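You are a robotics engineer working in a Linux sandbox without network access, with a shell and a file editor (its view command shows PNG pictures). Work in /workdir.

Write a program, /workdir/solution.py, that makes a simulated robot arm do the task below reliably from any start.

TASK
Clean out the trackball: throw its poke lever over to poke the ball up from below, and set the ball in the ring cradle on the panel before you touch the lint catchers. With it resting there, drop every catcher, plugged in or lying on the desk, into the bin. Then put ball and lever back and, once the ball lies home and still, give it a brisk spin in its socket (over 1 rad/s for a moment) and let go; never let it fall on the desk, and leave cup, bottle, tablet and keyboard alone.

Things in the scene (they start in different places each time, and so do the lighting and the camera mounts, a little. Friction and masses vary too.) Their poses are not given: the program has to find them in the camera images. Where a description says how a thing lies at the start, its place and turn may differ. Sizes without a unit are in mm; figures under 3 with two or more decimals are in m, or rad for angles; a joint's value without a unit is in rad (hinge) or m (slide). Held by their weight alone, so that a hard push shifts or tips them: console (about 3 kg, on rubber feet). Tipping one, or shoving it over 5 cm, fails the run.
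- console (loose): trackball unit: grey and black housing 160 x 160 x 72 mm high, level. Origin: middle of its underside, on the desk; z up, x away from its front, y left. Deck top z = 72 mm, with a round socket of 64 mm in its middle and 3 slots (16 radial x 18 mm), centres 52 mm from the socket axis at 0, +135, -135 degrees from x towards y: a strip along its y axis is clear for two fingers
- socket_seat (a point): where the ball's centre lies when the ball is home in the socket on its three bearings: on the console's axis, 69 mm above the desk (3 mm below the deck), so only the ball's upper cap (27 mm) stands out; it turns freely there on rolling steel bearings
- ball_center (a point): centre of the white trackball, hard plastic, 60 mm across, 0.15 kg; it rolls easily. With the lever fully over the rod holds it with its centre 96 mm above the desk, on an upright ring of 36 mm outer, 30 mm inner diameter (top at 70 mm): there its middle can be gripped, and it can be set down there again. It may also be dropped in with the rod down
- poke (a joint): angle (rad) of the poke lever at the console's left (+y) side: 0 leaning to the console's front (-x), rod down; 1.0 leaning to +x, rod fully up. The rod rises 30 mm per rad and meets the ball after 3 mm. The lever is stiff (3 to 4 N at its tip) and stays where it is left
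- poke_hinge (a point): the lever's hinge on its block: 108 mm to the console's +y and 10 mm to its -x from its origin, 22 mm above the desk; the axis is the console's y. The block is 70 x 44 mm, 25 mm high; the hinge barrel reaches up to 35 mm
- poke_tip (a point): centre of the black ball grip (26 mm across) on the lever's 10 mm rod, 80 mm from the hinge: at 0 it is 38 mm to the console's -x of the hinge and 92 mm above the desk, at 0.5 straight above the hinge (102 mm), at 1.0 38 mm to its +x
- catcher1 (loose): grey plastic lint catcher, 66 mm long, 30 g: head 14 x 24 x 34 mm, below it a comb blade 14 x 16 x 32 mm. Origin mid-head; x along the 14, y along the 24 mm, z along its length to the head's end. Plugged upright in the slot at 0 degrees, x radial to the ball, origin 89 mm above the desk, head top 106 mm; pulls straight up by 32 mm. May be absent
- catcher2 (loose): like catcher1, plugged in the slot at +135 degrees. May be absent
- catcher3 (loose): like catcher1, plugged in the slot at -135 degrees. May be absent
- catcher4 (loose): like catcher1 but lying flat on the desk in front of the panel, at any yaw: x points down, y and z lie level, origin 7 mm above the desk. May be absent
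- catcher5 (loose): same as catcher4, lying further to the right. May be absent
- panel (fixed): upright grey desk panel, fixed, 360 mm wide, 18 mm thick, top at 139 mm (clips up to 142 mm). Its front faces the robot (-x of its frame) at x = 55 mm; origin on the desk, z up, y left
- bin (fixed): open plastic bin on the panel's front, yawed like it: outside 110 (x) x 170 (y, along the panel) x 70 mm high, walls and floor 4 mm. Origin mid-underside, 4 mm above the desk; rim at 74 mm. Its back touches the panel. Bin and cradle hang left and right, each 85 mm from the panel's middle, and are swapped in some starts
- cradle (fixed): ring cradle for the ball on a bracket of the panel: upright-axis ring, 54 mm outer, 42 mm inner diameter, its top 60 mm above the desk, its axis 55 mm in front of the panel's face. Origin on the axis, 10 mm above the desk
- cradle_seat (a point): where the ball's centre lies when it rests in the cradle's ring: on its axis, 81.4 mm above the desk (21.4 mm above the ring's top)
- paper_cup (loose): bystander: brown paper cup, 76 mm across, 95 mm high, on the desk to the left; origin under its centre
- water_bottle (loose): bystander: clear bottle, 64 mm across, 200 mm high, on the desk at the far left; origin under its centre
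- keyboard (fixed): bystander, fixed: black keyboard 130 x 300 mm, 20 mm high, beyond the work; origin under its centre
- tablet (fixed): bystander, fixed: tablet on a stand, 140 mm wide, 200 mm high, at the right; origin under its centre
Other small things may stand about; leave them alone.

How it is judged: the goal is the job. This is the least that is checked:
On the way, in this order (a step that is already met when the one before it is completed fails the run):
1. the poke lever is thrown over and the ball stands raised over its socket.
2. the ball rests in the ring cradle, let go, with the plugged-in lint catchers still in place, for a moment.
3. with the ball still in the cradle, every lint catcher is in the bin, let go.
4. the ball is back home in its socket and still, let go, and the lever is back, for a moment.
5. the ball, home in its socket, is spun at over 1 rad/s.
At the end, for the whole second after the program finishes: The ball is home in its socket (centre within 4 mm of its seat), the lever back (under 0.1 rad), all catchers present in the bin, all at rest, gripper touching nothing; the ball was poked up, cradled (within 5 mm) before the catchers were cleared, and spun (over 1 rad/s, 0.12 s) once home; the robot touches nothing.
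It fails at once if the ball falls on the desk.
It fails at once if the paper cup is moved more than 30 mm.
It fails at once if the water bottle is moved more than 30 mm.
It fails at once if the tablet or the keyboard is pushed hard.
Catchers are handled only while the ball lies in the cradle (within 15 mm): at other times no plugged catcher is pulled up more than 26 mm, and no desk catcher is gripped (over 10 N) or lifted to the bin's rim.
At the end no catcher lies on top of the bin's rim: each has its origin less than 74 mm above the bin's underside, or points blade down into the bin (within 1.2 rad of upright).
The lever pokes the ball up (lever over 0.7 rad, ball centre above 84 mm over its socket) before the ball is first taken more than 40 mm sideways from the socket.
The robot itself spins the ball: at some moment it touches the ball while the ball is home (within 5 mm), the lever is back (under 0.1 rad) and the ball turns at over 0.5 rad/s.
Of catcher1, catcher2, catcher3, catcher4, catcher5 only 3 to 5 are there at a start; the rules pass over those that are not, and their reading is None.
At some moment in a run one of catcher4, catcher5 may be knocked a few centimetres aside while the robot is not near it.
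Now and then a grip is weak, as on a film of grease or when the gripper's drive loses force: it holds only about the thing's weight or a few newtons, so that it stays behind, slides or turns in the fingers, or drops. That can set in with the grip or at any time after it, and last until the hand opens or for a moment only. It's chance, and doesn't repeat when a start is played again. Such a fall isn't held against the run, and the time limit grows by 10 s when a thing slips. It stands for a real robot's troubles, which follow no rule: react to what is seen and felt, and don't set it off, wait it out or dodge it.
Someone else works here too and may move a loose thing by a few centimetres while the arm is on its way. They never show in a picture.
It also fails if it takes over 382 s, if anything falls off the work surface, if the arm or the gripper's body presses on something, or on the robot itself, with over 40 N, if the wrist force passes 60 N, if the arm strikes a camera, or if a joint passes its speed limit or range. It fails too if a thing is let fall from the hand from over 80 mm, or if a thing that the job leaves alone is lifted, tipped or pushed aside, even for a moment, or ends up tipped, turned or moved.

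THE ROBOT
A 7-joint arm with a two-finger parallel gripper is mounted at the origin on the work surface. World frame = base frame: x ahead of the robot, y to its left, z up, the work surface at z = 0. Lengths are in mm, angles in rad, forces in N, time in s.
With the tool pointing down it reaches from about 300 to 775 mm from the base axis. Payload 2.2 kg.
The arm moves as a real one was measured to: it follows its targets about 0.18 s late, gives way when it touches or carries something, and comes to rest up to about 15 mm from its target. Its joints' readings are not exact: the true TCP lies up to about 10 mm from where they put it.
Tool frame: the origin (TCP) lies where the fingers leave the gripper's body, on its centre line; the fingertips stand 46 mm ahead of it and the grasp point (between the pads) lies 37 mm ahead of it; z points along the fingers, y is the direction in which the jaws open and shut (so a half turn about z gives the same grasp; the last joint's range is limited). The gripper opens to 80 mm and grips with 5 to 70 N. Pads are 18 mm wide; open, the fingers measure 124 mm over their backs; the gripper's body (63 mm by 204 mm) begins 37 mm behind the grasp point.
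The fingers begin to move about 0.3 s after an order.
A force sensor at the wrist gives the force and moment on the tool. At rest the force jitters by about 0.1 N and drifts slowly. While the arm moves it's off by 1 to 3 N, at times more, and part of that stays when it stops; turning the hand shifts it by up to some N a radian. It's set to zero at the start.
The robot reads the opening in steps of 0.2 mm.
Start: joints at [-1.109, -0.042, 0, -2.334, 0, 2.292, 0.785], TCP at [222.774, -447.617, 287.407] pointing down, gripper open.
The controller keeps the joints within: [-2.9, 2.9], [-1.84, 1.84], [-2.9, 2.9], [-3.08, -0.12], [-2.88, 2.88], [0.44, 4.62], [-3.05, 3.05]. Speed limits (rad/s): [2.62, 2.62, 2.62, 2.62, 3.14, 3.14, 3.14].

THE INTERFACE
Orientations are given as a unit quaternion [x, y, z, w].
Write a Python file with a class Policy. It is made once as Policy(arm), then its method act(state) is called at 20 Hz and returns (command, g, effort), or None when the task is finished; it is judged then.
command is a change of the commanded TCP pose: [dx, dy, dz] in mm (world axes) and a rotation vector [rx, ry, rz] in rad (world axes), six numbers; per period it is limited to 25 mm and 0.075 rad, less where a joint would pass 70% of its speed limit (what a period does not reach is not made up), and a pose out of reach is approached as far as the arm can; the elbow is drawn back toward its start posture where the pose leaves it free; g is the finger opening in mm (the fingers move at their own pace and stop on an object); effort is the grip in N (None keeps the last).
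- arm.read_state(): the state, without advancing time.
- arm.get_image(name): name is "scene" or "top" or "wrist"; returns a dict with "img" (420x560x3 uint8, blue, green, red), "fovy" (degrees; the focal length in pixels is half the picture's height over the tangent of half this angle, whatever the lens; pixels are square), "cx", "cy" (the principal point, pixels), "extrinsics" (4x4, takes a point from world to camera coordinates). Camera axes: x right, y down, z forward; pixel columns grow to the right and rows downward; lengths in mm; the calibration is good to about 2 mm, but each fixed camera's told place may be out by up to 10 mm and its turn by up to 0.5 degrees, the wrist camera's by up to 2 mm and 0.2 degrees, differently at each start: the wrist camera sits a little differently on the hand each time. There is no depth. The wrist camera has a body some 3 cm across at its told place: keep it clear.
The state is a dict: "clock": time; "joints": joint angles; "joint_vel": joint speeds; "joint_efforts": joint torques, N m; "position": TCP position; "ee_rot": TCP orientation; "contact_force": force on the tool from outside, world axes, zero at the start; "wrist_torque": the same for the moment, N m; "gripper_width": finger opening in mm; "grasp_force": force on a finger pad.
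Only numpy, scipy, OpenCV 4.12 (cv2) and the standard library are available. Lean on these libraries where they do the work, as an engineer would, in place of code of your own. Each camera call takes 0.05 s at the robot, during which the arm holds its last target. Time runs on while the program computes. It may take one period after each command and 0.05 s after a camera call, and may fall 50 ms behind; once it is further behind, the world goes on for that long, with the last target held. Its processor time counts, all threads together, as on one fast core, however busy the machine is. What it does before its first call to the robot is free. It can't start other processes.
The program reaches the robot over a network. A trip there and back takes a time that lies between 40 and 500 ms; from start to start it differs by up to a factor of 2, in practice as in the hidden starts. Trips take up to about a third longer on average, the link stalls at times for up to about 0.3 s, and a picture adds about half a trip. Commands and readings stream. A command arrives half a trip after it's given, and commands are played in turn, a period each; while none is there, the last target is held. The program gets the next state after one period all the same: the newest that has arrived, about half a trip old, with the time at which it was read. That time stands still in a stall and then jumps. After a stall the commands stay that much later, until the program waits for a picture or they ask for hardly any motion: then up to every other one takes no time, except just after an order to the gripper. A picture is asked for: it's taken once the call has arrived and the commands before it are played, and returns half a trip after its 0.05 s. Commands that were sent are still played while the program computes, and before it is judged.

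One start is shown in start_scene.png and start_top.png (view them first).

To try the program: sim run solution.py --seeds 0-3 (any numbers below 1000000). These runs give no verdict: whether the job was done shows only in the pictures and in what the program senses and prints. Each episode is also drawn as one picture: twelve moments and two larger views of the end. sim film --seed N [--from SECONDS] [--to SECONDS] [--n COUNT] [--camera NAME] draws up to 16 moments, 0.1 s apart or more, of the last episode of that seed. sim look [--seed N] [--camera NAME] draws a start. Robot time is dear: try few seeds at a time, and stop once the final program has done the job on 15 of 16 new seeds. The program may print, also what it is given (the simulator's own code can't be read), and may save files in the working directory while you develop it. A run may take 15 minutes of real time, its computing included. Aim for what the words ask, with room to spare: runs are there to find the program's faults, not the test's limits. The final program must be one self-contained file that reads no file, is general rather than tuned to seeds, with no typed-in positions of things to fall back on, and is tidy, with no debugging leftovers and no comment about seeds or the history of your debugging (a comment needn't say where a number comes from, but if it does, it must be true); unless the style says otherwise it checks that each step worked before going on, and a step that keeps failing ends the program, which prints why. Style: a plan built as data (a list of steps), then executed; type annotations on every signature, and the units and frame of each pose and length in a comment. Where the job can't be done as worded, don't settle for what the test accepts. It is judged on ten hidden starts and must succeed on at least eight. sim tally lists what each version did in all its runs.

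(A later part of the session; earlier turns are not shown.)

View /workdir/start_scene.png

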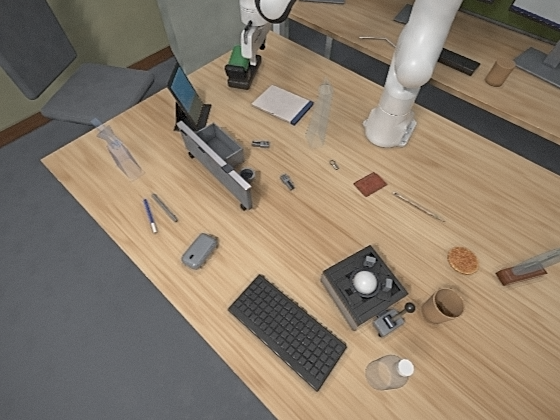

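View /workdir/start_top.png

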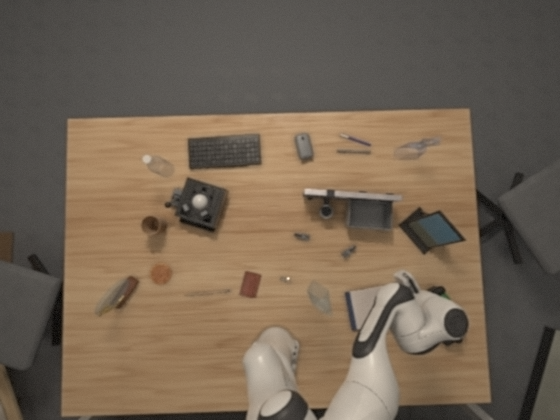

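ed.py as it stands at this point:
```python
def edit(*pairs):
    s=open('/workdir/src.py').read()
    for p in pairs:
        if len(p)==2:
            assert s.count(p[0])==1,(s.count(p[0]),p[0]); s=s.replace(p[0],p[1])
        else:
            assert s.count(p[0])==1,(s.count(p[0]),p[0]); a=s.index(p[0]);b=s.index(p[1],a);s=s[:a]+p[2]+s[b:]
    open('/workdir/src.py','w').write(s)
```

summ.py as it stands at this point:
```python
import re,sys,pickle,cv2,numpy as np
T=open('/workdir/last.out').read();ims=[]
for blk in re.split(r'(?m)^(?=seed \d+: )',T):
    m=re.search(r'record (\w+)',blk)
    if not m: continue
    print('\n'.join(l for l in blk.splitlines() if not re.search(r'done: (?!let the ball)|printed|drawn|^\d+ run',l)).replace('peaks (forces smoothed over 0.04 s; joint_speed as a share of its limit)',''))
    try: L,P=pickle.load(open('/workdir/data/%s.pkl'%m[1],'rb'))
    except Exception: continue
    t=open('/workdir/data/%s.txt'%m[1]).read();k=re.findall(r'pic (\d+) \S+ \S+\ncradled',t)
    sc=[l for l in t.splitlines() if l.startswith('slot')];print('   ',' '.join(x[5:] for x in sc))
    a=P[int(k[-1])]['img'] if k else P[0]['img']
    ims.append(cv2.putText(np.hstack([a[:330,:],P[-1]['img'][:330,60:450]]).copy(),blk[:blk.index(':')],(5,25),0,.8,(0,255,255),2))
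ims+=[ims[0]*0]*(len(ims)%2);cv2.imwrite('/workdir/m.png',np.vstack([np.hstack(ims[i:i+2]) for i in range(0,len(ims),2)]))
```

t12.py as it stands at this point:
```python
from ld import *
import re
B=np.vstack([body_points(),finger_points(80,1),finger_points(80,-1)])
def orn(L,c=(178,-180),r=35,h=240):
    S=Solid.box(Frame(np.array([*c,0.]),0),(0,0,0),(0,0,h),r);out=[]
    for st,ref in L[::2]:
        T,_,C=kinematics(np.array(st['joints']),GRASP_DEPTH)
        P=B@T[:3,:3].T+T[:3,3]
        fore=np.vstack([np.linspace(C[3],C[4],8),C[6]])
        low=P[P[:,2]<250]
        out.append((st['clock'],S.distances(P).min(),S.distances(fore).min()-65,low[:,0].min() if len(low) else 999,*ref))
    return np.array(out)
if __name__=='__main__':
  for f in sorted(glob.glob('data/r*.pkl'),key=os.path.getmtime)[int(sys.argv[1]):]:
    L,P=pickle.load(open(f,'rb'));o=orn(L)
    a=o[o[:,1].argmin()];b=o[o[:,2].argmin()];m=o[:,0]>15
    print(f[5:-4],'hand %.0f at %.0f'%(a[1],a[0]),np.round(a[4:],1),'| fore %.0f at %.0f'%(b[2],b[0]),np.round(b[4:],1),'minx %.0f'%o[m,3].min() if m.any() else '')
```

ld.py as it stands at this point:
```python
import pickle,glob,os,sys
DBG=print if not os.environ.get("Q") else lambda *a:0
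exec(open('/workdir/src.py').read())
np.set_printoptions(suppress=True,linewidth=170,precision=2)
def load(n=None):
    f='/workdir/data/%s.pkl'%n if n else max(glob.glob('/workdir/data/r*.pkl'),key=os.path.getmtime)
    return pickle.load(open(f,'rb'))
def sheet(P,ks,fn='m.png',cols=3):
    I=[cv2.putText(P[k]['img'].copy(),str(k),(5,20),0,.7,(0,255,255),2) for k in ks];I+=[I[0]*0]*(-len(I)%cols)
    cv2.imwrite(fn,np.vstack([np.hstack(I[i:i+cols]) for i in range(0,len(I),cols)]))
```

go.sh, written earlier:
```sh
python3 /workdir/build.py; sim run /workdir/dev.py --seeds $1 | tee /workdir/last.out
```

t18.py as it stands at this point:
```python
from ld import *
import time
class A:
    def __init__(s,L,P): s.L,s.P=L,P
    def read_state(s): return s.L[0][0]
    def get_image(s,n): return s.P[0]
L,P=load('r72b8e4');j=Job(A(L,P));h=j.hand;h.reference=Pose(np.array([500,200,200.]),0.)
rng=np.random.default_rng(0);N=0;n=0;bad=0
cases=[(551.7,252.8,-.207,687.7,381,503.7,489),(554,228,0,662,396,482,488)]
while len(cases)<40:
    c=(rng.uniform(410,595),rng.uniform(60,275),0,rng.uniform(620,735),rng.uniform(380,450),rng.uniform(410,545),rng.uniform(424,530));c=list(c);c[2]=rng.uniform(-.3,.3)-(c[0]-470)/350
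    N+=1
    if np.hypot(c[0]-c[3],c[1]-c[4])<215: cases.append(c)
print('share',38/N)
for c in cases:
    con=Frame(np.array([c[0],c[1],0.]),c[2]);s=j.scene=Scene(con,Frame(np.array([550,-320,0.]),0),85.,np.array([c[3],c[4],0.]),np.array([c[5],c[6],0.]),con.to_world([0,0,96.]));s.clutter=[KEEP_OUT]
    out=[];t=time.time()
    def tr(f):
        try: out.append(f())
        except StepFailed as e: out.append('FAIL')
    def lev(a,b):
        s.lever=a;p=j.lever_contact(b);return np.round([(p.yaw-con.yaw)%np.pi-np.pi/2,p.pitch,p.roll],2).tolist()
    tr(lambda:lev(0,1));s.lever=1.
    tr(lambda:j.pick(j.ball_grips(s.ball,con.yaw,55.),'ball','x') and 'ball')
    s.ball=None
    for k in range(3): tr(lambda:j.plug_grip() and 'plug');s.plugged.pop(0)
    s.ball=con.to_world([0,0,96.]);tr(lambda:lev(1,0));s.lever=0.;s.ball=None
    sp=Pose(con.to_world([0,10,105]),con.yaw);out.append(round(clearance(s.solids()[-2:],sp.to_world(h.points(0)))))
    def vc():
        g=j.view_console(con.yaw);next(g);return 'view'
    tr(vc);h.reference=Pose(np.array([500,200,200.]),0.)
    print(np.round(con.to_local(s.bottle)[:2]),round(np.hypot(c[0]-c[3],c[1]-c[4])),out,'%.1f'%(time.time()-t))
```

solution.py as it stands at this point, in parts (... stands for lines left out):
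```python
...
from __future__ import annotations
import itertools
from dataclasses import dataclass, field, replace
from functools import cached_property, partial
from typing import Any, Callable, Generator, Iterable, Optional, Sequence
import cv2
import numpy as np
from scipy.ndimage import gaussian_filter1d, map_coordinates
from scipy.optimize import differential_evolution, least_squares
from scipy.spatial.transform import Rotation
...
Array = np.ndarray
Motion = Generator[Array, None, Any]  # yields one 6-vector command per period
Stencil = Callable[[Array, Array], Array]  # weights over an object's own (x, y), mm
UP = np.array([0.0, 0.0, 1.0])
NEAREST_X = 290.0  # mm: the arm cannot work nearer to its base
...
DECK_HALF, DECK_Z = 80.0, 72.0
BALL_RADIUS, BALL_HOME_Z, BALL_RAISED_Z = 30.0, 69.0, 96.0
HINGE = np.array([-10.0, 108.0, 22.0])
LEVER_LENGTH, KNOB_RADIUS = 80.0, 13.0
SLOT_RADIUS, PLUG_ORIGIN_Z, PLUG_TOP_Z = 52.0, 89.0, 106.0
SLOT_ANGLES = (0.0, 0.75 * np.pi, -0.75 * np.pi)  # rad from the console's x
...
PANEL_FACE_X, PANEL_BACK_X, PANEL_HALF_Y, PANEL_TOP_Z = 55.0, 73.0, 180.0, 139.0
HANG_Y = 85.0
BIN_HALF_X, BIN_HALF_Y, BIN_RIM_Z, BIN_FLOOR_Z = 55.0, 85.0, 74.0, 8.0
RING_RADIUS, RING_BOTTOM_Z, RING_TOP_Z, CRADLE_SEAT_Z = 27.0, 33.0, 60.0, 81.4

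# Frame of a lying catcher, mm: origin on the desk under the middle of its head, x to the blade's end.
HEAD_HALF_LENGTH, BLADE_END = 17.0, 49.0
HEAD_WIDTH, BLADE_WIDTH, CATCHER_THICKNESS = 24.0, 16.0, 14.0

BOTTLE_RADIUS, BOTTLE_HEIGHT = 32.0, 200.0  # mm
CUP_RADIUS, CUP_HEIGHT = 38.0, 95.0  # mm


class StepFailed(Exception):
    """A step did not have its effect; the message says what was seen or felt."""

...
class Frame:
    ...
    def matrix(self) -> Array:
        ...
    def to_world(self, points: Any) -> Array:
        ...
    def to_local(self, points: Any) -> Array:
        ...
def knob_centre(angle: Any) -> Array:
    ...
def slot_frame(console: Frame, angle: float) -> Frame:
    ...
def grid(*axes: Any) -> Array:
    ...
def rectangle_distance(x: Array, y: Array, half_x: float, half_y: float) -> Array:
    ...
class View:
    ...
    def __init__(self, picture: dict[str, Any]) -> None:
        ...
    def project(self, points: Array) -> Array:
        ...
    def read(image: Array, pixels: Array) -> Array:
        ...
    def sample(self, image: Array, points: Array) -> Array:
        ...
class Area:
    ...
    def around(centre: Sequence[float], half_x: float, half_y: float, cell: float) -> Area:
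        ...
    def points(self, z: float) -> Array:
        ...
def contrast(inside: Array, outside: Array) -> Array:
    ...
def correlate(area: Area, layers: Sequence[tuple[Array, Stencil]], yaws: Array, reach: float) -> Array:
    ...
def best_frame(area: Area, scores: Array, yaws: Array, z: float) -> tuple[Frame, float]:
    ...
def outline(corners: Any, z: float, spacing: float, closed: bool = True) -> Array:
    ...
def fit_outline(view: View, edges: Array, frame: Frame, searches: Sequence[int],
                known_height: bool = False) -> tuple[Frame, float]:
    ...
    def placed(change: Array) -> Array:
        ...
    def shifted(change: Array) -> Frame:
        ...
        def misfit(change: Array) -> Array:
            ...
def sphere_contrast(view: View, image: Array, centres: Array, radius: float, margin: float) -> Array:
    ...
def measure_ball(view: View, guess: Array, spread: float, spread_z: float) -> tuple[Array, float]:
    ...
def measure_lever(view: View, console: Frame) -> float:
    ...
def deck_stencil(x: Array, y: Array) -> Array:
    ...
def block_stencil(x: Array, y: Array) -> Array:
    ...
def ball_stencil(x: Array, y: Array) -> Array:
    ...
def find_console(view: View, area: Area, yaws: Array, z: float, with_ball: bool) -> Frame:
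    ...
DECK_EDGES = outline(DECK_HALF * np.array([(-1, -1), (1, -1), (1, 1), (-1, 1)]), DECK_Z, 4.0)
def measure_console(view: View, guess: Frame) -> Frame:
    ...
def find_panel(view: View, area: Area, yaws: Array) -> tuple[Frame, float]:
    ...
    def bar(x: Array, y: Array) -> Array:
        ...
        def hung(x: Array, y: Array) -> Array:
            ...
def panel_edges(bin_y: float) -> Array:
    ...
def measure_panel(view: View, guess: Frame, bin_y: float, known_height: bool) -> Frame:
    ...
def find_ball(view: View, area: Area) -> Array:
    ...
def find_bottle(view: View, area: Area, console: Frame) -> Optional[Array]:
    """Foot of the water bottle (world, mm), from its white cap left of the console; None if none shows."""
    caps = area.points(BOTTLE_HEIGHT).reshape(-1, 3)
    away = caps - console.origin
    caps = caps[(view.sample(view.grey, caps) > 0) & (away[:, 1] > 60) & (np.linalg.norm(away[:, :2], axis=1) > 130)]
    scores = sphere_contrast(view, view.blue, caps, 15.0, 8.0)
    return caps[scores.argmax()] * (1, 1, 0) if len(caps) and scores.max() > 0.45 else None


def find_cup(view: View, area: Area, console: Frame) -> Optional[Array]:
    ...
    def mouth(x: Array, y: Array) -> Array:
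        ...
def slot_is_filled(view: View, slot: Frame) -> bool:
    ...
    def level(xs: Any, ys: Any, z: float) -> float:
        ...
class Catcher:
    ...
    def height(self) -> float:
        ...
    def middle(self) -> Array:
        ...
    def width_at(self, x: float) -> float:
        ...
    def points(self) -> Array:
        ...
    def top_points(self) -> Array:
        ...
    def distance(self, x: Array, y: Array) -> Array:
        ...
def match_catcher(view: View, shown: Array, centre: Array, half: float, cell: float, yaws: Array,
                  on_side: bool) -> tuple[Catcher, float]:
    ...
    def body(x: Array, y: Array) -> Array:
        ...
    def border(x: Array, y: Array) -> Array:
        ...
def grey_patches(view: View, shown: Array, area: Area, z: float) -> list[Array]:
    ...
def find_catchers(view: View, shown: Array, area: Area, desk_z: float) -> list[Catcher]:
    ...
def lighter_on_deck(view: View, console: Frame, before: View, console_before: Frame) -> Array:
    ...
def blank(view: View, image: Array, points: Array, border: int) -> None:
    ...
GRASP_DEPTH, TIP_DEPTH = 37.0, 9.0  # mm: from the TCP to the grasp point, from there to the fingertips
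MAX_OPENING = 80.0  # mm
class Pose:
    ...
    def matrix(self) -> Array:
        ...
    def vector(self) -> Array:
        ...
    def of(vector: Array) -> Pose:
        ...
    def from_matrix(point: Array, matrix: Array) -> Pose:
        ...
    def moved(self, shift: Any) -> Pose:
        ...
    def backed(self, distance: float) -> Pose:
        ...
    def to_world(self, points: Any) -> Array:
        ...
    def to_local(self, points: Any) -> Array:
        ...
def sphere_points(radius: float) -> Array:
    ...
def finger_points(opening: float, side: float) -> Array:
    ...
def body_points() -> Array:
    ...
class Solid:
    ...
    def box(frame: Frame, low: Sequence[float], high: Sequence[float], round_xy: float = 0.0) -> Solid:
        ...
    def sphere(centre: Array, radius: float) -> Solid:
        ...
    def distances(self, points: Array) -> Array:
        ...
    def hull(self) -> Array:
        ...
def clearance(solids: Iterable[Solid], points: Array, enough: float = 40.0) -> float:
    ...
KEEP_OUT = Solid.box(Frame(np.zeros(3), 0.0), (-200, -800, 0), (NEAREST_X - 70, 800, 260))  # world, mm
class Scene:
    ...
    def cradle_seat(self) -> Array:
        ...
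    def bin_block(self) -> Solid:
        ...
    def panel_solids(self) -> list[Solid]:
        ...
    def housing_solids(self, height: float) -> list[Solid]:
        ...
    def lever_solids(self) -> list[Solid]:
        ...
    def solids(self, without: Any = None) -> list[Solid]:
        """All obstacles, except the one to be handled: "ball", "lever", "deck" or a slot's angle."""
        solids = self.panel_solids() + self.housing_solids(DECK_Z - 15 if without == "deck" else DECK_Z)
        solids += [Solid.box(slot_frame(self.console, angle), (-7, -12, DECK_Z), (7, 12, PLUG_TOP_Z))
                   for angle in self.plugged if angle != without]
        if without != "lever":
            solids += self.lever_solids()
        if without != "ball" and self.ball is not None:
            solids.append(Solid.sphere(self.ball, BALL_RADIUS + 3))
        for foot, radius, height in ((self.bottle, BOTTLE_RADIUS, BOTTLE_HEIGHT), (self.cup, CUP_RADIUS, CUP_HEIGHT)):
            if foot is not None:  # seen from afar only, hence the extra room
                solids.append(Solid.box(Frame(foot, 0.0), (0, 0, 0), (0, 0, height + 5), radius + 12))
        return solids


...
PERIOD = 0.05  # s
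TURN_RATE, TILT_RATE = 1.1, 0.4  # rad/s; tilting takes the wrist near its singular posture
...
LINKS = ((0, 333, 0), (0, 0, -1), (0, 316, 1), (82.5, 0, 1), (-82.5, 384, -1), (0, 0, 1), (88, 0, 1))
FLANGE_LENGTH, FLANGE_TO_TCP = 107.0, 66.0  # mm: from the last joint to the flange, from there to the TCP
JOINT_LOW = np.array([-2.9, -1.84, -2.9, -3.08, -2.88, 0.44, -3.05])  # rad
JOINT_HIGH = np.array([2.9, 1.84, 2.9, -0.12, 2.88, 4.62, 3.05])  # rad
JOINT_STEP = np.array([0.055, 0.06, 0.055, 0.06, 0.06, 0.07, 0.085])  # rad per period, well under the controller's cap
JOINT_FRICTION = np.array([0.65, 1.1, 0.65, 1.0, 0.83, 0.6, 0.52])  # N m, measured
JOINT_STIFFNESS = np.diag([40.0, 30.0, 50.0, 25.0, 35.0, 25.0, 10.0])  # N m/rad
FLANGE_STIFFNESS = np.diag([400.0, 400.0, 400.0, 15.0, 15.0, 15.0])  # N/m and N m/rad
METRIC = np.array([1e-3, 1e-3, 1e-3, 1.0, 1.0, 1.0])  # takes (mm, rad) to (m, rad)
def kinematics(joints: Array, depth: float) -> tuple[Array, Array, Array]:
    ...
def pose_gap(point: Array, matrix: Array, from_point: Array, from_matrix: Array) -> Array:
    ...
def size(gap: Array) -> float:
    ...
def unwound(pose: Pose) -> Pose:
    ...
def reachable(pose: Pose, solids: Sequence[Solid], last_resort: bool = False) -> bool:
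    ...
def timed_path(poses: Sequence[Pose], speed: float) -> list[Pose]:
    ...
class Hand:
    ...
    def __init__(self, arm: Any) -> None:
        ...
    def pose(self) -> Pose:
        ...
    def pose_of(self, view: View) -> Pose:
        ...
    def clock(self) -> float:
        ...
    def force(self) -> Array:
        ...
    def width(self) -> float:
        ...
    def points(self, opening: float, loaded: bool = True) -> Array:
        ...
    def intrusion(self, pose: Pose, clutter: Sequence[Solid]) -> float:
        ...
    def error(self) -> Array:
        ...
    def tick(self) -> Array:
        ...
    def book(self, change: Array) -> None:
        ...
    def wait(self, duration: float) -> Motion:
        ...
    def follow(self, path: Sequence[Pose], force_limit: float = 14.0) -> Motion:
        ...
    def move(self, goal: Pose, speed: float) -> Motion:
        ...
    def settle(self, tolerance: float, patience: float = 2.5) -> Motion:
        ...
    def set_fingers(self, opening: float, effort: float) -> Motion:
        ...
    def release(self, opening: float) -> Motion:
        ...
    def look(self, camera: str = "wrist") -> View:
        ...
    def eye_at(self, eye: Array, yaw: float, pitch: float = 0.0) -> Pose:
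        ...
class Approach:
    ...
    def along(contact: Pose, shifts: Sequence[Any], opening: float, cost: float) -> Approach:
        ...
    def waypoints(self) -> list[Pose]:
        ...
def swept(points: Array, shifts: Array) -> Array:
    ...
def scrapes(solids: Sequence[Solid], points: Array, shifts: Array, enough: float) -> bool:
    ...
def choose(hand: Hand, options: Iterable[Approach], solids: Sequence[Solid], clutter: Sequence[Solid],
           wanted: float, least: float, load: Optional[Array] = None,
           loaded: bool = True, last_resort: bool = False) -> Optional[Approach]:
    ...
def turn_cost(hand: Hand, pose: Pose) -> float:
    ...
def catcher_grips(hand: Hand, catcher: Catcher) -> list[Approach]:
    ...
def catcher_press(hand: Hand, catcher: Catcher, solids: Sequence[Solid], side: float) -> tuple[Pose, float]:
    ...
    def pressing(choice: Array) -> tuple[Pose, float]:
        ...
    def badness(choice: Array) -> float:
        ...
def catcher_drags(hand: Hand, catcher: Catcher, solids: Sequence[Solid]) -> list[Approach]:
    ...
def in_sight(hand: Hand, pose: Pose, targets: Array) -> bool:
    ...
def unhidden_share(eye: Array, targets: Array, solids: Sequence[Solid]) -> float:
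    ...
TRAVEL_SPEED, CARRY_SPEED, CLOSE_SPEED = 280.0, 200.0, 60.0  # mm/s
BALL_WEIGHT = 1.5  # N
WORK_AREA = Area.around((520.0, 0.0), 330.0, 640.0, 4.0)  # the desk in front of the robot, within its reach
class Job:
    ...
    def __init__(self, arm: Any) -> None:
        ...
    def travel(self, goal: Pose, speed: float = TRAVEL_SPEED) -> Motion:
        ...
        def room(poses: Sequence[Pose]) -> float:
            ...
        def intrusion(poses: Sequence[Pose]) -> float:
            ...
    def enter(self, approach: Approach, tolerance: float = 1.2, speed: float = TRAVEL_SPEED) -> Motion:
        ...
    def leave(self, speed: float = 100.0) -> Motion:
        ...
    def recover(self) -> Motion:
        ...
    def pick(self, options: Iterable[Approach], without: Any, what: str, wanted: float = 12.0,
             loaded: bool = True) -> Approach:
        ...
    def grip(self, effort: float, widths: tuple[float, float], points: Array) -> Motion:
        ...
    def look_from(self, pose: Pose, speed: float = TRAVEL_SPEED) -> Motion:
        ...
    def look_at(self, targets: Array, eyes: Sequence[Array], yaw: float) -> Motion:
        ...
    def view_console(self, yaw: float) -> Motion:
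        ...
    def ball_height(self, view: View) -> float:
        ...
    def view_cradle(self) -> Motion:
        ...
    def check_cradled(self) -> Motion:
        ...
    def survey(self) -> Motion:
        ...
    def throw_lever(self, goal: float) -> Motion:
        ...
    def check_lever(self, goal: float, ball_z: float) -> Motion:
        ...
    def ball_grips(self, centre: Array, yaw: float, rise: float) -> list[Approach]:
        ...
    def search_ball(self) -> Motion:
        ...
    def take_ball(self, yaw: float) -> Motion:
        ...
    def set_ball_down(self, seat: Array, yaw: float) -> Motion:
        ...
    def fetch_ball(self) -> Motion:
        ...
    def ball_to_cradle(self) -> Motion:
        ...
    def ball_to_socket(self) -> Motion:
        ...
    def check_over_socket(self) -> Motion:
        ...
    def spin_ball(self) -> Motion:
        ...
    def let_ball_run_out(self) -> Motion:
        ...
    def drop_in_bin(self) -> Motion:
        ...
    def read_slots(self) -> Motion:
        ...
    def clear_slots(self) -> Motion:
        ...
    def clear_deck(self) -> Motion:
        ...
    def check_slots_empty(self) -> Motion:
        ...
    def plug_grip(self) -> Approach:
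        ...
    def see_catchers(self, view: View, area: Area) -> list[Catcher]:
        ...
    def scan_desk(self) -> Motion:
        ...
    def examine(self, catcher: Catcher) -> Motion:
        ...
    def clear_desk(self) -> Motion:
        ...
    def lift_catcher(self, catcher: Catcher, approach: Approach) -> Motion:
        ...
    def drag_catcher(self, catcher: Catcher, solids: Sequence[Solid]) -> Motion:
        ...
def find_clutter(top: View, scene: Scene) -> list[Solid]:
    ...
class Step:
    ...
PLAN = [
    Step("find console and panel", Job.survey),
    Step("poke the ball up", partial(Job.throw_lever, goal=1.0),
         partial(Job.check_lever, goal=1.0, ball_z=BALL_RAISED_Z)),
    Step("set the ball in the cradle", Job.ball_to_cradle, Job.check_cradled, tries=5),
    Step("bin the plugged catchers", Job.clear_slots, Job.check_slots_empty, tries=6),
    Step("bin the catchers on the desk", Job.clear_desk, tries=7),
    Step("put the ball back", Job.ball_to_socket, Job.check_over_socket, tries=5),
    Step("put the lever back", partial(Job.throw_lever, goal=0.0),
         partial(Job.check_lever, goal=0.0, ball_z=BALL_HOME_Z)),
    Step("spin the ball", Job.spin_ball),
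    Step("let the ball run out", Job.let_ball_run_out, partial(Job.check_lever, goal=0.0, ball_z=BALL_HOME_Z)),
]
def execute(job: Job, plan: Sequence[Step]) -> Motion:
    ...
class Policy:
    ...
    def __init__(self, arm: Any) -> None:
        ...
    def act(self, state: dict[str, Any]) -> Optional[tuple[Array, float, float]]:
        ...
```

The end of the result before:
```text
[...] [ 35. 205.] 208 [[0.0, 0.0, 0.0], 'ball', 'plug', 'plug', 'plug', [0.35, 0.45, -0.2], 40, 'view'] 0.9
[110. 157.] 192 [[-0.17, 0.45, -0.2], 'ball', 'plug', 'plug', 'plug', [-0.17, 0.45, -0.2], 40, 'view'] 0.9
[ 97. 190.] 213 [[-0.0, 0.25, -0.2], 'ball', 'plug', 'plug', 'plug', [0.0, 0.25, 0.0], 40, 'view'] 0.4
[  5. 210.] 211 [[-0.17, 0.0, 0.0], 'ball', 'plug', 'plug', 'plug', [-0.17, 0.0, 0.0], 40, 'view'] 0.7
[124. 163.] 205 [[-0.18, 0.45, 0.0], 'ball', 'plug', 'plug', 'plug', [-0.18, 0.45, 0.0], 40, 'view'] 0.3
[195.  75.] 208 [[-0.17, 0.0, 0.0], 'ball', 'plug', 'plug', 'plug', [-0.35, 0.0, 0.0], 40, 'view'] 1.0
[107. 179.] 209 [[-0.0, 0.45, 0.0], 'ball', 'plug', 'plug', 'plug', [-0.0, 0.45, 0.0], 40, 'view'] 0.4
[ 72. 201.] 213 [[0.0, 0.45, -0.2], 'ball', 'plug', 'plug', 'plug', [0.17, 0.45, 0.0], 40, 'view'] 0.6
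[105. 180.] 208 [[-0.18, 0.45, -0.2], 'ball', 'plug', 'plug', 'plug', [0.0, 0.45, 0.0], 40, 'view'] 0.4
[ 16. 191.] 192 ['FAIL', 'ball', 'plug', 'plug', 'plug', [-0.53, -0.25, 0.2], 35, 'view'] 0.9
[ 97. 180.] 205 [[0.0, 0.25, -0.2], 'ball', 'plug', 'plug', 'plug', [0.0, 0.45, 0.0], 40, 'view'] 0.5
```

```bash
cd /workdir && python3 - <<'E'
from ed import edit
edit(
('''        for foot, radius, height in ((self.bottle, BOTTLE_RADIUS, BOTTLE_HEIGHT), (self.cup, CUP_RADIUS, CUP_HEIGHT)):
''','''        for foot, radius, height in ((self.bottle, BOTTLE_RADIUS, BOTTLE_HEIGHT - 12),
                                     (self.bottle, CAP_RADIUS, BOTTLE_HEIGHT), (self.cup, CUP_RADIUS, CUP_HEIGHT)):
'''),
('BOTTLE_RADIUS, BOTTLE_HEIGHT = 32.0, 200.0  # mm','BOTTLE_RADIUS, CAP_RADIUS, BOTTLE_HEIGHT = 32.0, 15.0, 200.0  # mm'),
('caps, 15.0, 8.0)','caps, CAP_RADIUS, 8.0)'),
('(0, -0.25, 0.25, -0.45, 0.45), (0, -0.2, 0.2)):\n            pose = Pose(start','(0, -0.12, 0.12, -0.25, 0.25, -0.45, 0.45), (0, -0.2, 0.2)):\n            pose = Pose(start'),
)
E
sed -i 's/solids()\[-2:\]/solids()[-3:]/' t18.py; Q=1 python3 t18.py | grep -c FAIL; Q=1 python3 t18.py | grep FAIL; sh go.sh 105-105 >/dev/null; python3 summ.py; sim tally | tail -2; f=$(ls -t data/*.txt|head -1); grep -B3 -A3 "lever end" $f | cut -c1-150; sim film --seed 105 --from 12 --to 22 --n 12
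```

```text
7
[ 47. 181.] 186 ['FAIL', 'ball', 'plug', 'plug', 'plug', [-0.52, -0.12, 0.0], 26, 'view'] 1.4
[ 93. 152.] 179 ['FAIL', 'ball', 'plug', 'plug', 'plug', 'FAIL', 30, 'view'] 1.5
[102. 136.] 170 ['FAIL', 'ball', 'plug', 'plug', 'plug', [-0.52, 0.45, -0.2], 30, 'view'] 1.9
[ 25. 166.] 168 ['FAIL', 'ball', 'plug', 'plug', 'plug', 'FAIL', 10, 'view'] 0.9
[ 35. 178.] 181 ['FAIL', 'ball', 'plug', 'plug', 'plug', [-0.18, -0.12, 0.2], 22, 'view'] 1.3
[  3. 178.] 178 ['FAIL', 'ball', 'plug', 'plug', 'plug', 'FAIL', 22, 'view'] 1.1
[ 54. 177.] 185 ['FAIL', 'ball', 'plug', 'plug', 'plug', [0.18, 0.45, -0.2], 24, 'view'] 1.3
seed 105: ran (252.12 s, 5.1 s of it while the program computed)
  : {'wrist_N': 13.0, 'joint_speed': 0.52}; upsets: ['catcher4 was moved 29 mm at 8.2 s', 'catcher4 knocked at 31.1 s']
    record rd7e5f1
      83.6 s  bin the plugged catchers, try 1: the fingers closed to 14 mm with 1 N
     130.3 s  bin the catchers on the desk, try 1: the fingers closed to 66 mm with 3 N
     250.2 s  done: let the ball run out
    1.73 1.78 0.13 0.14 1.81 0.16 0.19 0.28 0.19
version 17, /workdir/dev.py: 1 runs, on seeds 105; peak wrist force 13 N, highest fall 17 mm, largest shift of a thing to be left alone 0 mm
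The program as it stands hasn't run.
  option [526.86 368.62  91.51   1.19   0.45  -0.2 ] 48.0 1.48 room 3.8 total 3.85
settle 17.5 23 [-1.2  0.9  1.5] [ 0.005  0.003 -0.014] [-1.7 -1.5 -0.5]
settle 19.3 4 [ 0.9 -0.5  0.4] [-0.006 -0.006  0.009] [-1.5 -1.8 -0.6]
lever end [ 7.5 -0.7 -4.5  0.  -0.  -0. ] [-10.6  -2.9   3.8]
settle 26.5 3 [-1.6  2.8  0.2] [ 0.015  0.001 -0.012] [-0.7 -0.   0. ]
pic 6 wrist 26.4
console 26.5 [551.8 253.    3.5] -0.207
--
  option [600.14 352.89  92.     1.19   0.45  -0.2 ] 48.0 1.48 room 15.1 total 1.96
settle 220.5 19 [-0.5 -1.9  0.4] [ 0.002 -0.006  0.001] [-1.2 -1.8 -0.9]
settle 222.2 2 [ 0.6  1.2 -0.1] [ 0.005  0.002 -0.015] [-1.2 -1.8 -0.7]
lever end [-2.8 -3.2 -4.5 -0.   0.  -0. ] [ 4.8 -0.1 -1.3]
settle 229.6 8 [-1.   1.2  0.7] [ 0.005  0.002 -0.005] [-0.4 -0.3 -0.1]
pic 34 wrist 229.5
console 229.6 [551.9 252.9   3.6] -0.207
picture: /workdir/pics/part_3_105.png
```

View /workdir/pics/part_3_105.png

```bash
cd /workdir && for r in rd7e5f1 r70d60e r2311c4; do echo == $r; grep -E "try|^lever|^ball|flick|grip |done|^cradled" data/$r.txt | cut -c1-130; done; Q=1 python3 t12.py -9 | cut -c1-190; sed -n '/done: bin the plugged/,/done: bin the catchers/p' data/r70d60e.txt | cut -c1-140
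```

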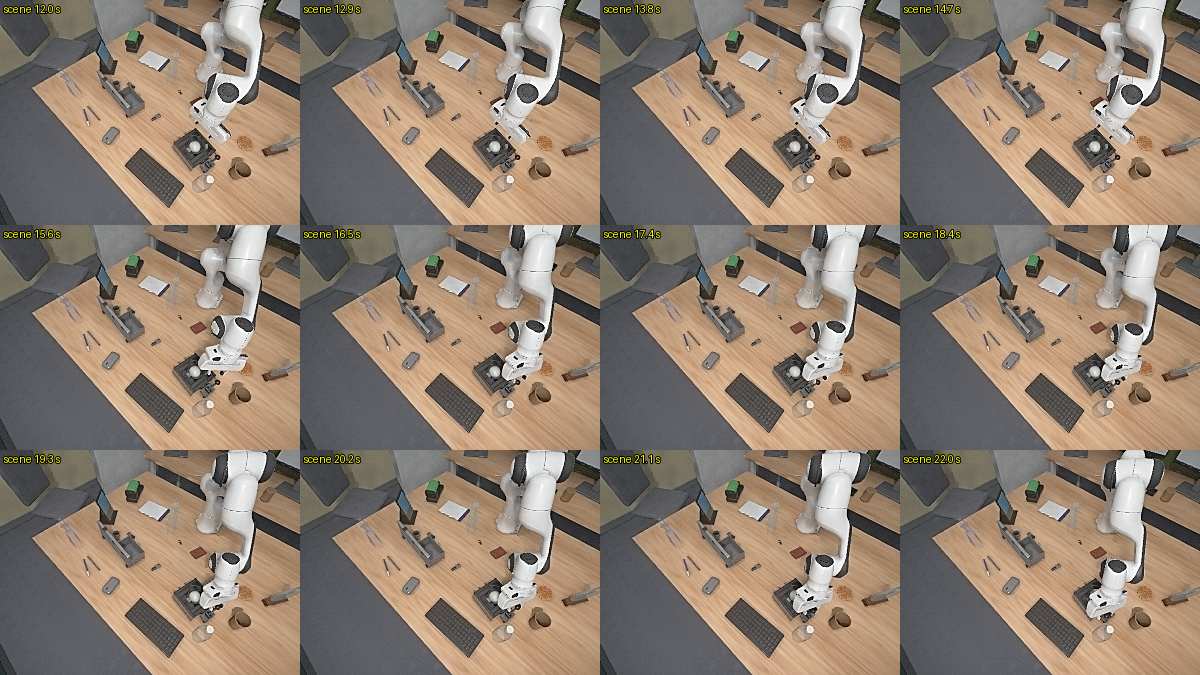

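```text
== rd7e5f1
  10.6 s  done: find console and panel
lever end [ 7.5 -0.7 -4.5  0.  -0.  -0. ] [-10.6  -2.9   3.8]
lever 0.9850000000000009
ball [-0.7 -0.1 97.5] 0.9
  26.5 s  done: poke the ball up
ball [-0.8  0.1 97. ] 0.9
grip 34.6 59.082 30.000024139881134 [ 0.23 -0.71 -0.1  -0.   -0.    0.  ] [-0.2  0.2 -0. ]
cradled [-0.4 -1.5  0. ] 0.6
  48.3 s  done: set the ball in the cradle
grip 64.7 23.816 24.996120929718018 [-0.19 -0.16 -0.    0.    0.    0.  ] [-0.7 -0.4 -0.1]
grip 82.3 13.969000000000001 0.8036456163972616 [ 1.33 -2.4  -1.18 -0.   -0.    0.  ] [-0.9 -1.  -0.2]
  83.6 s  bin the plugged catchers, try 1: the fingers closed to 14 mm with 1 N
grip 98.4 13.969000000000001 24.354900419712067 [ 1.16 -1.55 -1.43 -0.    0.   -0.  ] [-3.9 -1.1  1.7]
 114.5 s  done: bin the plugged catchers
grip 129.1 65.952 2.6360346749424934 [ 0.09  0.95 -1.09  0.    0.   -0.01] [-1.4 -0.4  0.3]
 130.3 s  bin the catchers on the desk, try 1: the fingers closed to 66 mm with 3 N
grip 146.7 65.723 24.99824970960617 [-1.54  0.33 -2.41  0.01 -0.   -0.  ] [-1.2 -0.9  1. ]
grip 170.0 23.816 24.99712756748636 [ 0.44  1.31 -2.07  0.   -0.   -0.  ] [-0.7 -0.5 -0.1]
 189.5 s  done: bin the catchers on the desk
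cradled [-0.8 -0.8  0. ] 0.61
grip 198.1 59.082 29.999970523640513 [-0.59 -1.67 -0.51 -0.   -0.   -0.  ] [-2.   0.6 -0.2]
ball [ 0.  -0.1 98.5] 0.88
 215.0 s  done: put the ball back
lever end [-2.8 -3.2 -4.5 -0.   0.  -0. ] [ 4.8 -0.1 -1.3]
lever -0.01999999999999988
ball [-0.3  0.  70. ] 0.89
 229.6 s  done: put the lever back
flick 0.2750000000000057 [4.7 4.1 3.  2.2 1.9 3. ] [1.  0.8 2.1 1.2 0.6 1.9]
 240.0 s  done: spin the ball
lever -0.01999999999999988
ball [-0.4  0.1 70. ] 0.88
 250.2 s  done: let the ball run out
== r70d60e
   6.1 s  done: find console and panel
lever end [ 3.4  1.4 -9.   0.  -0.  -0. ] [-7.5 -2.9  6.5]
lever 0.9950000000000011
ball [-0.1 -0.1 98.2] 0.7
  21.5 s  done: poke the ball up
ball [ 0.1  0.  98.5] 0.69
grip 29.1 59.082 30.000064596533775 [ 0.27  0.17 -0.39 -0.   -0.    0.  ] [-0.7 -0.5  0.9]
cradled [-1.1 -0.4  0. ] 0.31
  40.4 s  done: set the ball in the cradle
grip 55.4 23.816 25.000087916851044 [-0.15  0.71 -0.21  0.    0.    0.  ] [-0.8 -0.4  0.9]
grip 73.4 23.816 24.927345514297485 [ 0.51  0.52 -0.5   0.   -0.   -0.  ] [-0.7 -0.4  1. ]
grip 91.6 13.969000000000001 24.99681919813156 [ 0.42  0.32 -0.03  0.   -0.   -0.  ] [-0.5  0.  -0. ]
 107.3 s  done: bin the plugged catchers
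grip 146.4 24.045 24.592683657610905 [ 0.83  0.64 -1.37  0.   -0.   -0.  ] [ 0.5 -1.1 -0.2]
grip 168.3 25.877000000000002 23.71136061156396 [-0.47  0.21 -0.93  0.    0.   -0.  ] [-0.7 -1.5  0.7]
 186.3 s  done: bin the catchers on the desk
cradled [-1.5  0.   0. ] 0.31
grip 196.5 59.082 30.000033136457205 [ 0.07 -0.84 -0.18  0.   -0.   -0.  ] [-0.7 -0.4 -0. ]
ball [-0.   0.2 97.5] 0.65
 209.8 s  done: put the ball back
lever end [-5.2 -2.7 -3.3 -0.   0.  -0. ] [ 4.8 -0.8  1.3]
lever -0.00999999999999987
ball [-0.4  0.4 70. ] 0.73
 223.0 s  done: put the lever back
flick 0.25 [2.6 3.6 4.8 4.2 3.8] [1.1 1.4 0.9 0.9 0.7]
 232.7 s  done: spin the ball
lever -0.014999999999999875
ball [-0.4  0.5 70. ] 0.75
 242.6 s  done: let the ball run out
== r2311c4
   6.5 s  done: find console and panel
lever end [ 2.2  2.6 -8.5  0.  -0.  -0. ] [-5.5 -4.2  5.7]
lever 0.9950000000000011
ball [ 0.2  0.3 99.2] 0.89
  23.7 s  done: poke the ball up
ball [ 0.2  0.2 99.2] 0.89
grip 31.8 59.082 30.000012628734112 [ 0.09  0.03  0.12  0.   -0.    0.  ] [-0.9 -0.9  0.4]
cradled [-0.8 -0.4  0. ] 0.33
  43.7 s  done: set the ball in the cradle
grip 58.8 24.045 7.227606028318405 [-0.42  0.95 -0.27  0.    0.    0.  ] [-0.7 -2.5  0. ]
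  60.0 s  bin the plugged catchers, try 1: the fingers closed to 24 mm with 7 N
grip 75.5 23.816 24.904184639453888 [-0.23  0.8  -0.09 -0.   -0.    0.  ] [-0.7 -1.2  0. ]
grip 93.4 23.816 24.94460016489029 [-0.15 -0.04  0.12  0.    0.   -0.  ] [-0.7 -0.2  1.2]
 108.0 s  done: bin the plugged catchers
grip 123.0 24.045 24.7160052452773 [-0.12  1.86 -0.98  0.    0.    0.  ] [-1.5 -1.5  1. ]
 143.5 s  done: bin the catchers on the desk
cradled [-0.4 -0.4  0. ] 0.32
grip 153.7 59.082 30.000100191682577 [-0.5   0.81 -0.79  0.    0.   -0.01] [-0.8 -0.8 -0.3]
ball [ 0.   0.1 98.5] 0.88
 169.6 s  done: put the ball back
lever end [-6.4 -4.5 -3.1 -0.   0.  -0. ] [ 5.4 -0.2  1.5]
lever -0.004999999999999866
ball [ 0.1 -0.2 72.2] 0.89
 183.0 s  done: put the lever back
flick 0.22499999999999432 [5.6 7.7 7.1 4.1 3.3] [0.6 1.  1.7 0.7 0.4]
 192.6 s  done: spin the ball
lever -0.004999999999999866
ball [ 0.  -0.  71.5] 0.89
 202.6 s  done: let the ball run out
r79307a hand 94 at 120 [ 405.2 -254.3  156.6   -2.5    0.     0. ] | fore 104 at 41 [ 518.6 -319.1   98.4   -0.1    0.3    0. ] minx 250
r2311c4 hand 64 at 113 [ 353.8 -205.9  151.4    0.2    0.2    0. ] | fore 31 at 123 [ 389.7 -179.2   10.6    0.3    0.     0. ] minx 269
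r72b8e4 hand 195 at 2 [ 375.9 -366.9  275.    -0.6    0.2   -0. ] | fore 150 at 7 [ 495.7 -153.2  195.5   -0.2    0.2    0. ] minx 474
r45bbab hand 160 at 96 [ 442.6 -256.2  151.4   -0.2    0.2    0. ] | fore 69 at 106 [ 495.2 -238.5   27.2   -0.5    0.2    0. ] minx 365
rdc2b7e hand 78 at 152 [ 412.5 -165.4  112.5    1.5    0.1    0. ] | fore 29 at 139 [ 420.6 -303.9   61.8   -0.3    0.2    0. ] minx 288
ra904b2 hand 43 at 98 [ 353.4 -281.7  149.8   -1.7    0.2    0. ] | fore 45 at 102 [ 362.6 -297.7  158.7   -0.4    0.3    0. ] minx 233
rd5b399 hand 106 at 145 [ 437.7 -143.7  107.7    1.6    0.1    0. ] | fore 75 at 142 [ 403.8 -161.6  150.3    0.2    0.2    0. ] minx 249
r70d60e hand 130 at 160 [ 405.7 -111.4  151.4    0.6    0.2    0. ] | fore 58 at 134 [ 440.9 -117.5  132.2    0.2    0.3   -0. ] minx 306
rd7e5f1 hand 123 at 188 [ 429.2 -290.9  170.1   -1.9    0.     0. ] | fore 59 at 130 [ 447.9 -352.2   15.9    0.1    0.2    0. ] minx 317
 107.3 s  done: bin the plugged catchers
settle 110.0 7 [-0.2 -3.5 -0.5] [-0.004  0.003  0.007] [-0.8 -0.1 -0.1]
pic 17 wrist 110.0
reg 0.51 [-5.2  0.1  0. ] 0.48 [ 0.  -0.6 -0. ]

patch [456. -63.   3.] 1196.0 0.68 1.0 False [454. -50.   3.] 4.84
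patch [ 514. -145.    3.] 1236.0 0.75 1.0 False [ 504. -152.    3.] 0.59
settle 112.6 3 [-0.8 -1.9  0.9] [-0.003 -0.     0.   ] [-1.  -0.5  0.1]
pic 18 wrist 112.6
reg 0.0 [0. 0. 0.] 0.28 [0. 0. 0.]

patch [455. -61.   3.] 1176.0 0.2 1.0 False [453. -49.   3.] 4.84
patch [ 513. -143.    3.] 1292.0 0.9 1.0 False [ 502. -150.    3.] 0.59
  option [ 497.96 -182.48   29.21   -0.43    0.41   -0.01] 67.31491038827176 0.4 room 10.0 total 2.37
  option [ 497.96 -182.48   29.21   -0.43    0.41   -0.01] 67.31491038827176 0.51 room 10.0 total 1.33
  option [ 497.96 -182.48   29.21   -0.43    0.41   -0.01] 67.31491038827176 0.67 room 10.0 total 0.67
settle 123.3 11 [-1.1  1.9 -0.7] [ 0.005  0.002 -0.002] [-0.6  0.1 -0.1]
settle 128.4 38 [-0.4 -0.6  0.1] [-0.001 -0.    -0.002] [-0.6  0.   0.1]
settle 136.0 3 [-1.5  1.5 -1.1] [-0.003 -0.003  0.011] [-1.  -1.1  0.1]
pic 19 wrist 135.9
reg 0.0 [0. 0. 0.] 0.31 [-0.1  2.8 -0. ]

patch [468. -70.   3.] 2636.0 0.75 1.0 False [453. -45.   3.] 4.55
patch [468. -70.   3.] 2636.0 0.85 0.9 False [472. -79.   3.] 6.01
  option [479.86 -81.65  14.06   2.87   0.25   0.  ] 46.0 0.48 room 7.5 total 1.61
  option [479.86 -81.65  19.64   2.87   0.25   0.17] 46.0 1.16 room 11.0 total 1.41
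settle 141.2 17 [0.3 0.3 1.8] [-0.01  -0.014  0.012] [ 0.7 -1.4  0.1]
settle 144.2 26 [-0.7 -0.7  0.2] [ 0.002 -0.003  0.004] [ 0.7 -1.6  0.1]
grip 146.4 24.045 24.592683657610905 [ 0.83  0.64 -1.37  0.   -0.   -0.  ] [ 0.5 -1.1 -0.2]
  option [ 531.9  -320.03   57.5     2.93    0.15    0.  ] 42.045 1.02 room 2.7 total 3.34
  option [ 535.33 -304.4    49.5     2.93    0.15    0.  ] 42.045 1.02 room 3.0 total 3.28
  option [ 534.46 -304.23   52.77    2.93    0.      0.  ] 42.045 1.17 room 9.7 total 1.76
  option [ 535.33 -304.4    57.5     2.93    0.15    0.  ] 42.045 1.29 room 11.0 total 1.54
  option [ 534.46 -304.23   60.77    2.93    0.      0.  ] 42.045 1.44 room 12.0 total 1.44
settle 150.6 2 [-0.2 -2.3  1.7] [-0.008 -0.004 -0.004] [ 0.9 -1.2 -0.1]
settle 157.9 2 [-2.1 -0.8 -1. ] [ 0.007 -0.003 -0.003] [-0.5 -0.2 -0.2]
pic 20 wrist 157.9
reg 0.49 [-5.5  0.1  0. ] 0.48 [-0.2 -1.  -0. ]

patch [451. -60.   3.] 1236.0 0.68 1.0 False [453. -47.   3.] 4.55
settle 160.6 5 [-0.5  0.1  0.4] [ 0.005 -0.008  0.007] [-0.8 -0.7 -0.2]
pic 21 wrist 160.6
reg 0.0 [0. 0. 0.] 0.21 [0. 0. 0.]

patch [452. -56.   3.] 1272.0 0.9 1.0 False [454. -44.   3.] 4.55
  option [452.35 -51.97  12.11   1.41   0.     0.  ] 46.0 0.1 room 10.8 total 0.4
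  option [452.35 -51.97  12.11   1.21   0.     0.  ] 54.0 0.38 room 12.0 total 0.38
settle 162.8 2 [ 0.  -0.3 -0.2] [ 0.007 -0.005  0.003] [-0.9 -1.4  0.2]
settle 165.9 25 [ 0.2  0.  -0.9] [ 0.001 -0.     0.001] [-0.8 -1.7 -0. ]
grip 168.3 25.877000000000002 23.71136061156396 [-0.47  0.21 -0.93  0.    0.   -0.  ] [-0.7 -1.5  0.7]
  option [ 547.11 -258.36   52.89    2.93    0.15    0.  ] 43.877 1.22 room 3.3 total 3.39
  option [ 558.1  -274.83   64.23   -0.22    0.45    0.  ] 43.877 1.45 room 5.5 total 3.08
  option [ 543.69 -273.99   52.89    2.93    0.15    0.  ] 43.877 1.49 room 6.5 total 2.87
  option [ 547.11 -258.36   68.89    2.93    0.15    0.  ] 43.877 1.76 room 8.4 total 2.65
  option [ 543.69 -273.99   68.89    2.93    0.15    0.  ] 43.877 2.02 room 12.0 total 2.02
settle 172.8 2 [ 0.9 -0.6  3.3] [-0.012 -0.007  0.001] [ 0.3 -1.2 -0.6]
settle 180.0 7 [0.5 1.4 0.3] [-0.005 -0.001  0.001] [-0.9 -0.3 -0.2]
pic 22 wrist 180.0
reg 0.52 [-5.5  0.1  0. ] 0.49 [-0.6 -1.  -0. ]

settle 182.5 7 [-0.3  2.   1.7] [ 0.    -0.006  0.002] [-0.7 -0.4  0. ]
pic 23 wrist 182.4
reg 0.69 [-4.8 -2.4  0. ] 0.65 [ 3.8  1.6 -0. ]

settle 186.3 2 [ 1.7 -0.2  1.2] [-0.01  -0.01   0.002] [ 0.4 -1.5  0.2]
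pic 24 wrist 186.3
reg 0.0 [0. 0. 0.] 0.39 [-2.9  0.6 -0. ]

 186.3 s  done: bin the catchers on the desk
```

```bash
cd /workdir && Q=1 python3 - <<'E'
from ld import *
L,P=load('r70d60e');I=[]
for k in (17,18,19):
    v=View(P[k]);I.append(np.vstack([P[k]['img'],cv2.cvtColor(((v.grey+1)*127).astype(np.uint8),cv2.COLOR_GRAY2BGR)]))
cv2.imwrite('m.png',np.hstack(I))
E
grep -h "^patch" $(ls -t data/*.txt | head -9) | awk '{gsub(/[\[\]]/," "); if ($5>700 && $5<1700) print $5,$6,$7}' | sort -k2 -n | head -20
```

View /workdir/m.png

```text
1176.0 0.2 1.0
1276.0 0.65 1.0
1212.0 0.66 1.0
1212.0 0.67 1.0
1216.0 0.67 1.0
1196.0 0.68 1.0
1236.0 0.68 1.0
1212.0 0.7 1.0
1236.0 0.75 1.0
1248.0 0.78 1.0
1292.0 0.79 1.0
1316.0 0.82 1.0
1336.0 0.82 1.0
1368.0 0.82 1.0
1296.0 0.83 1.0
1352.0 0.83 1.0
1288.0 0.84 0.99
1320.0 0.84 1.0
1280.0 0.85 1.0
1448.0 0.88 1.0
```

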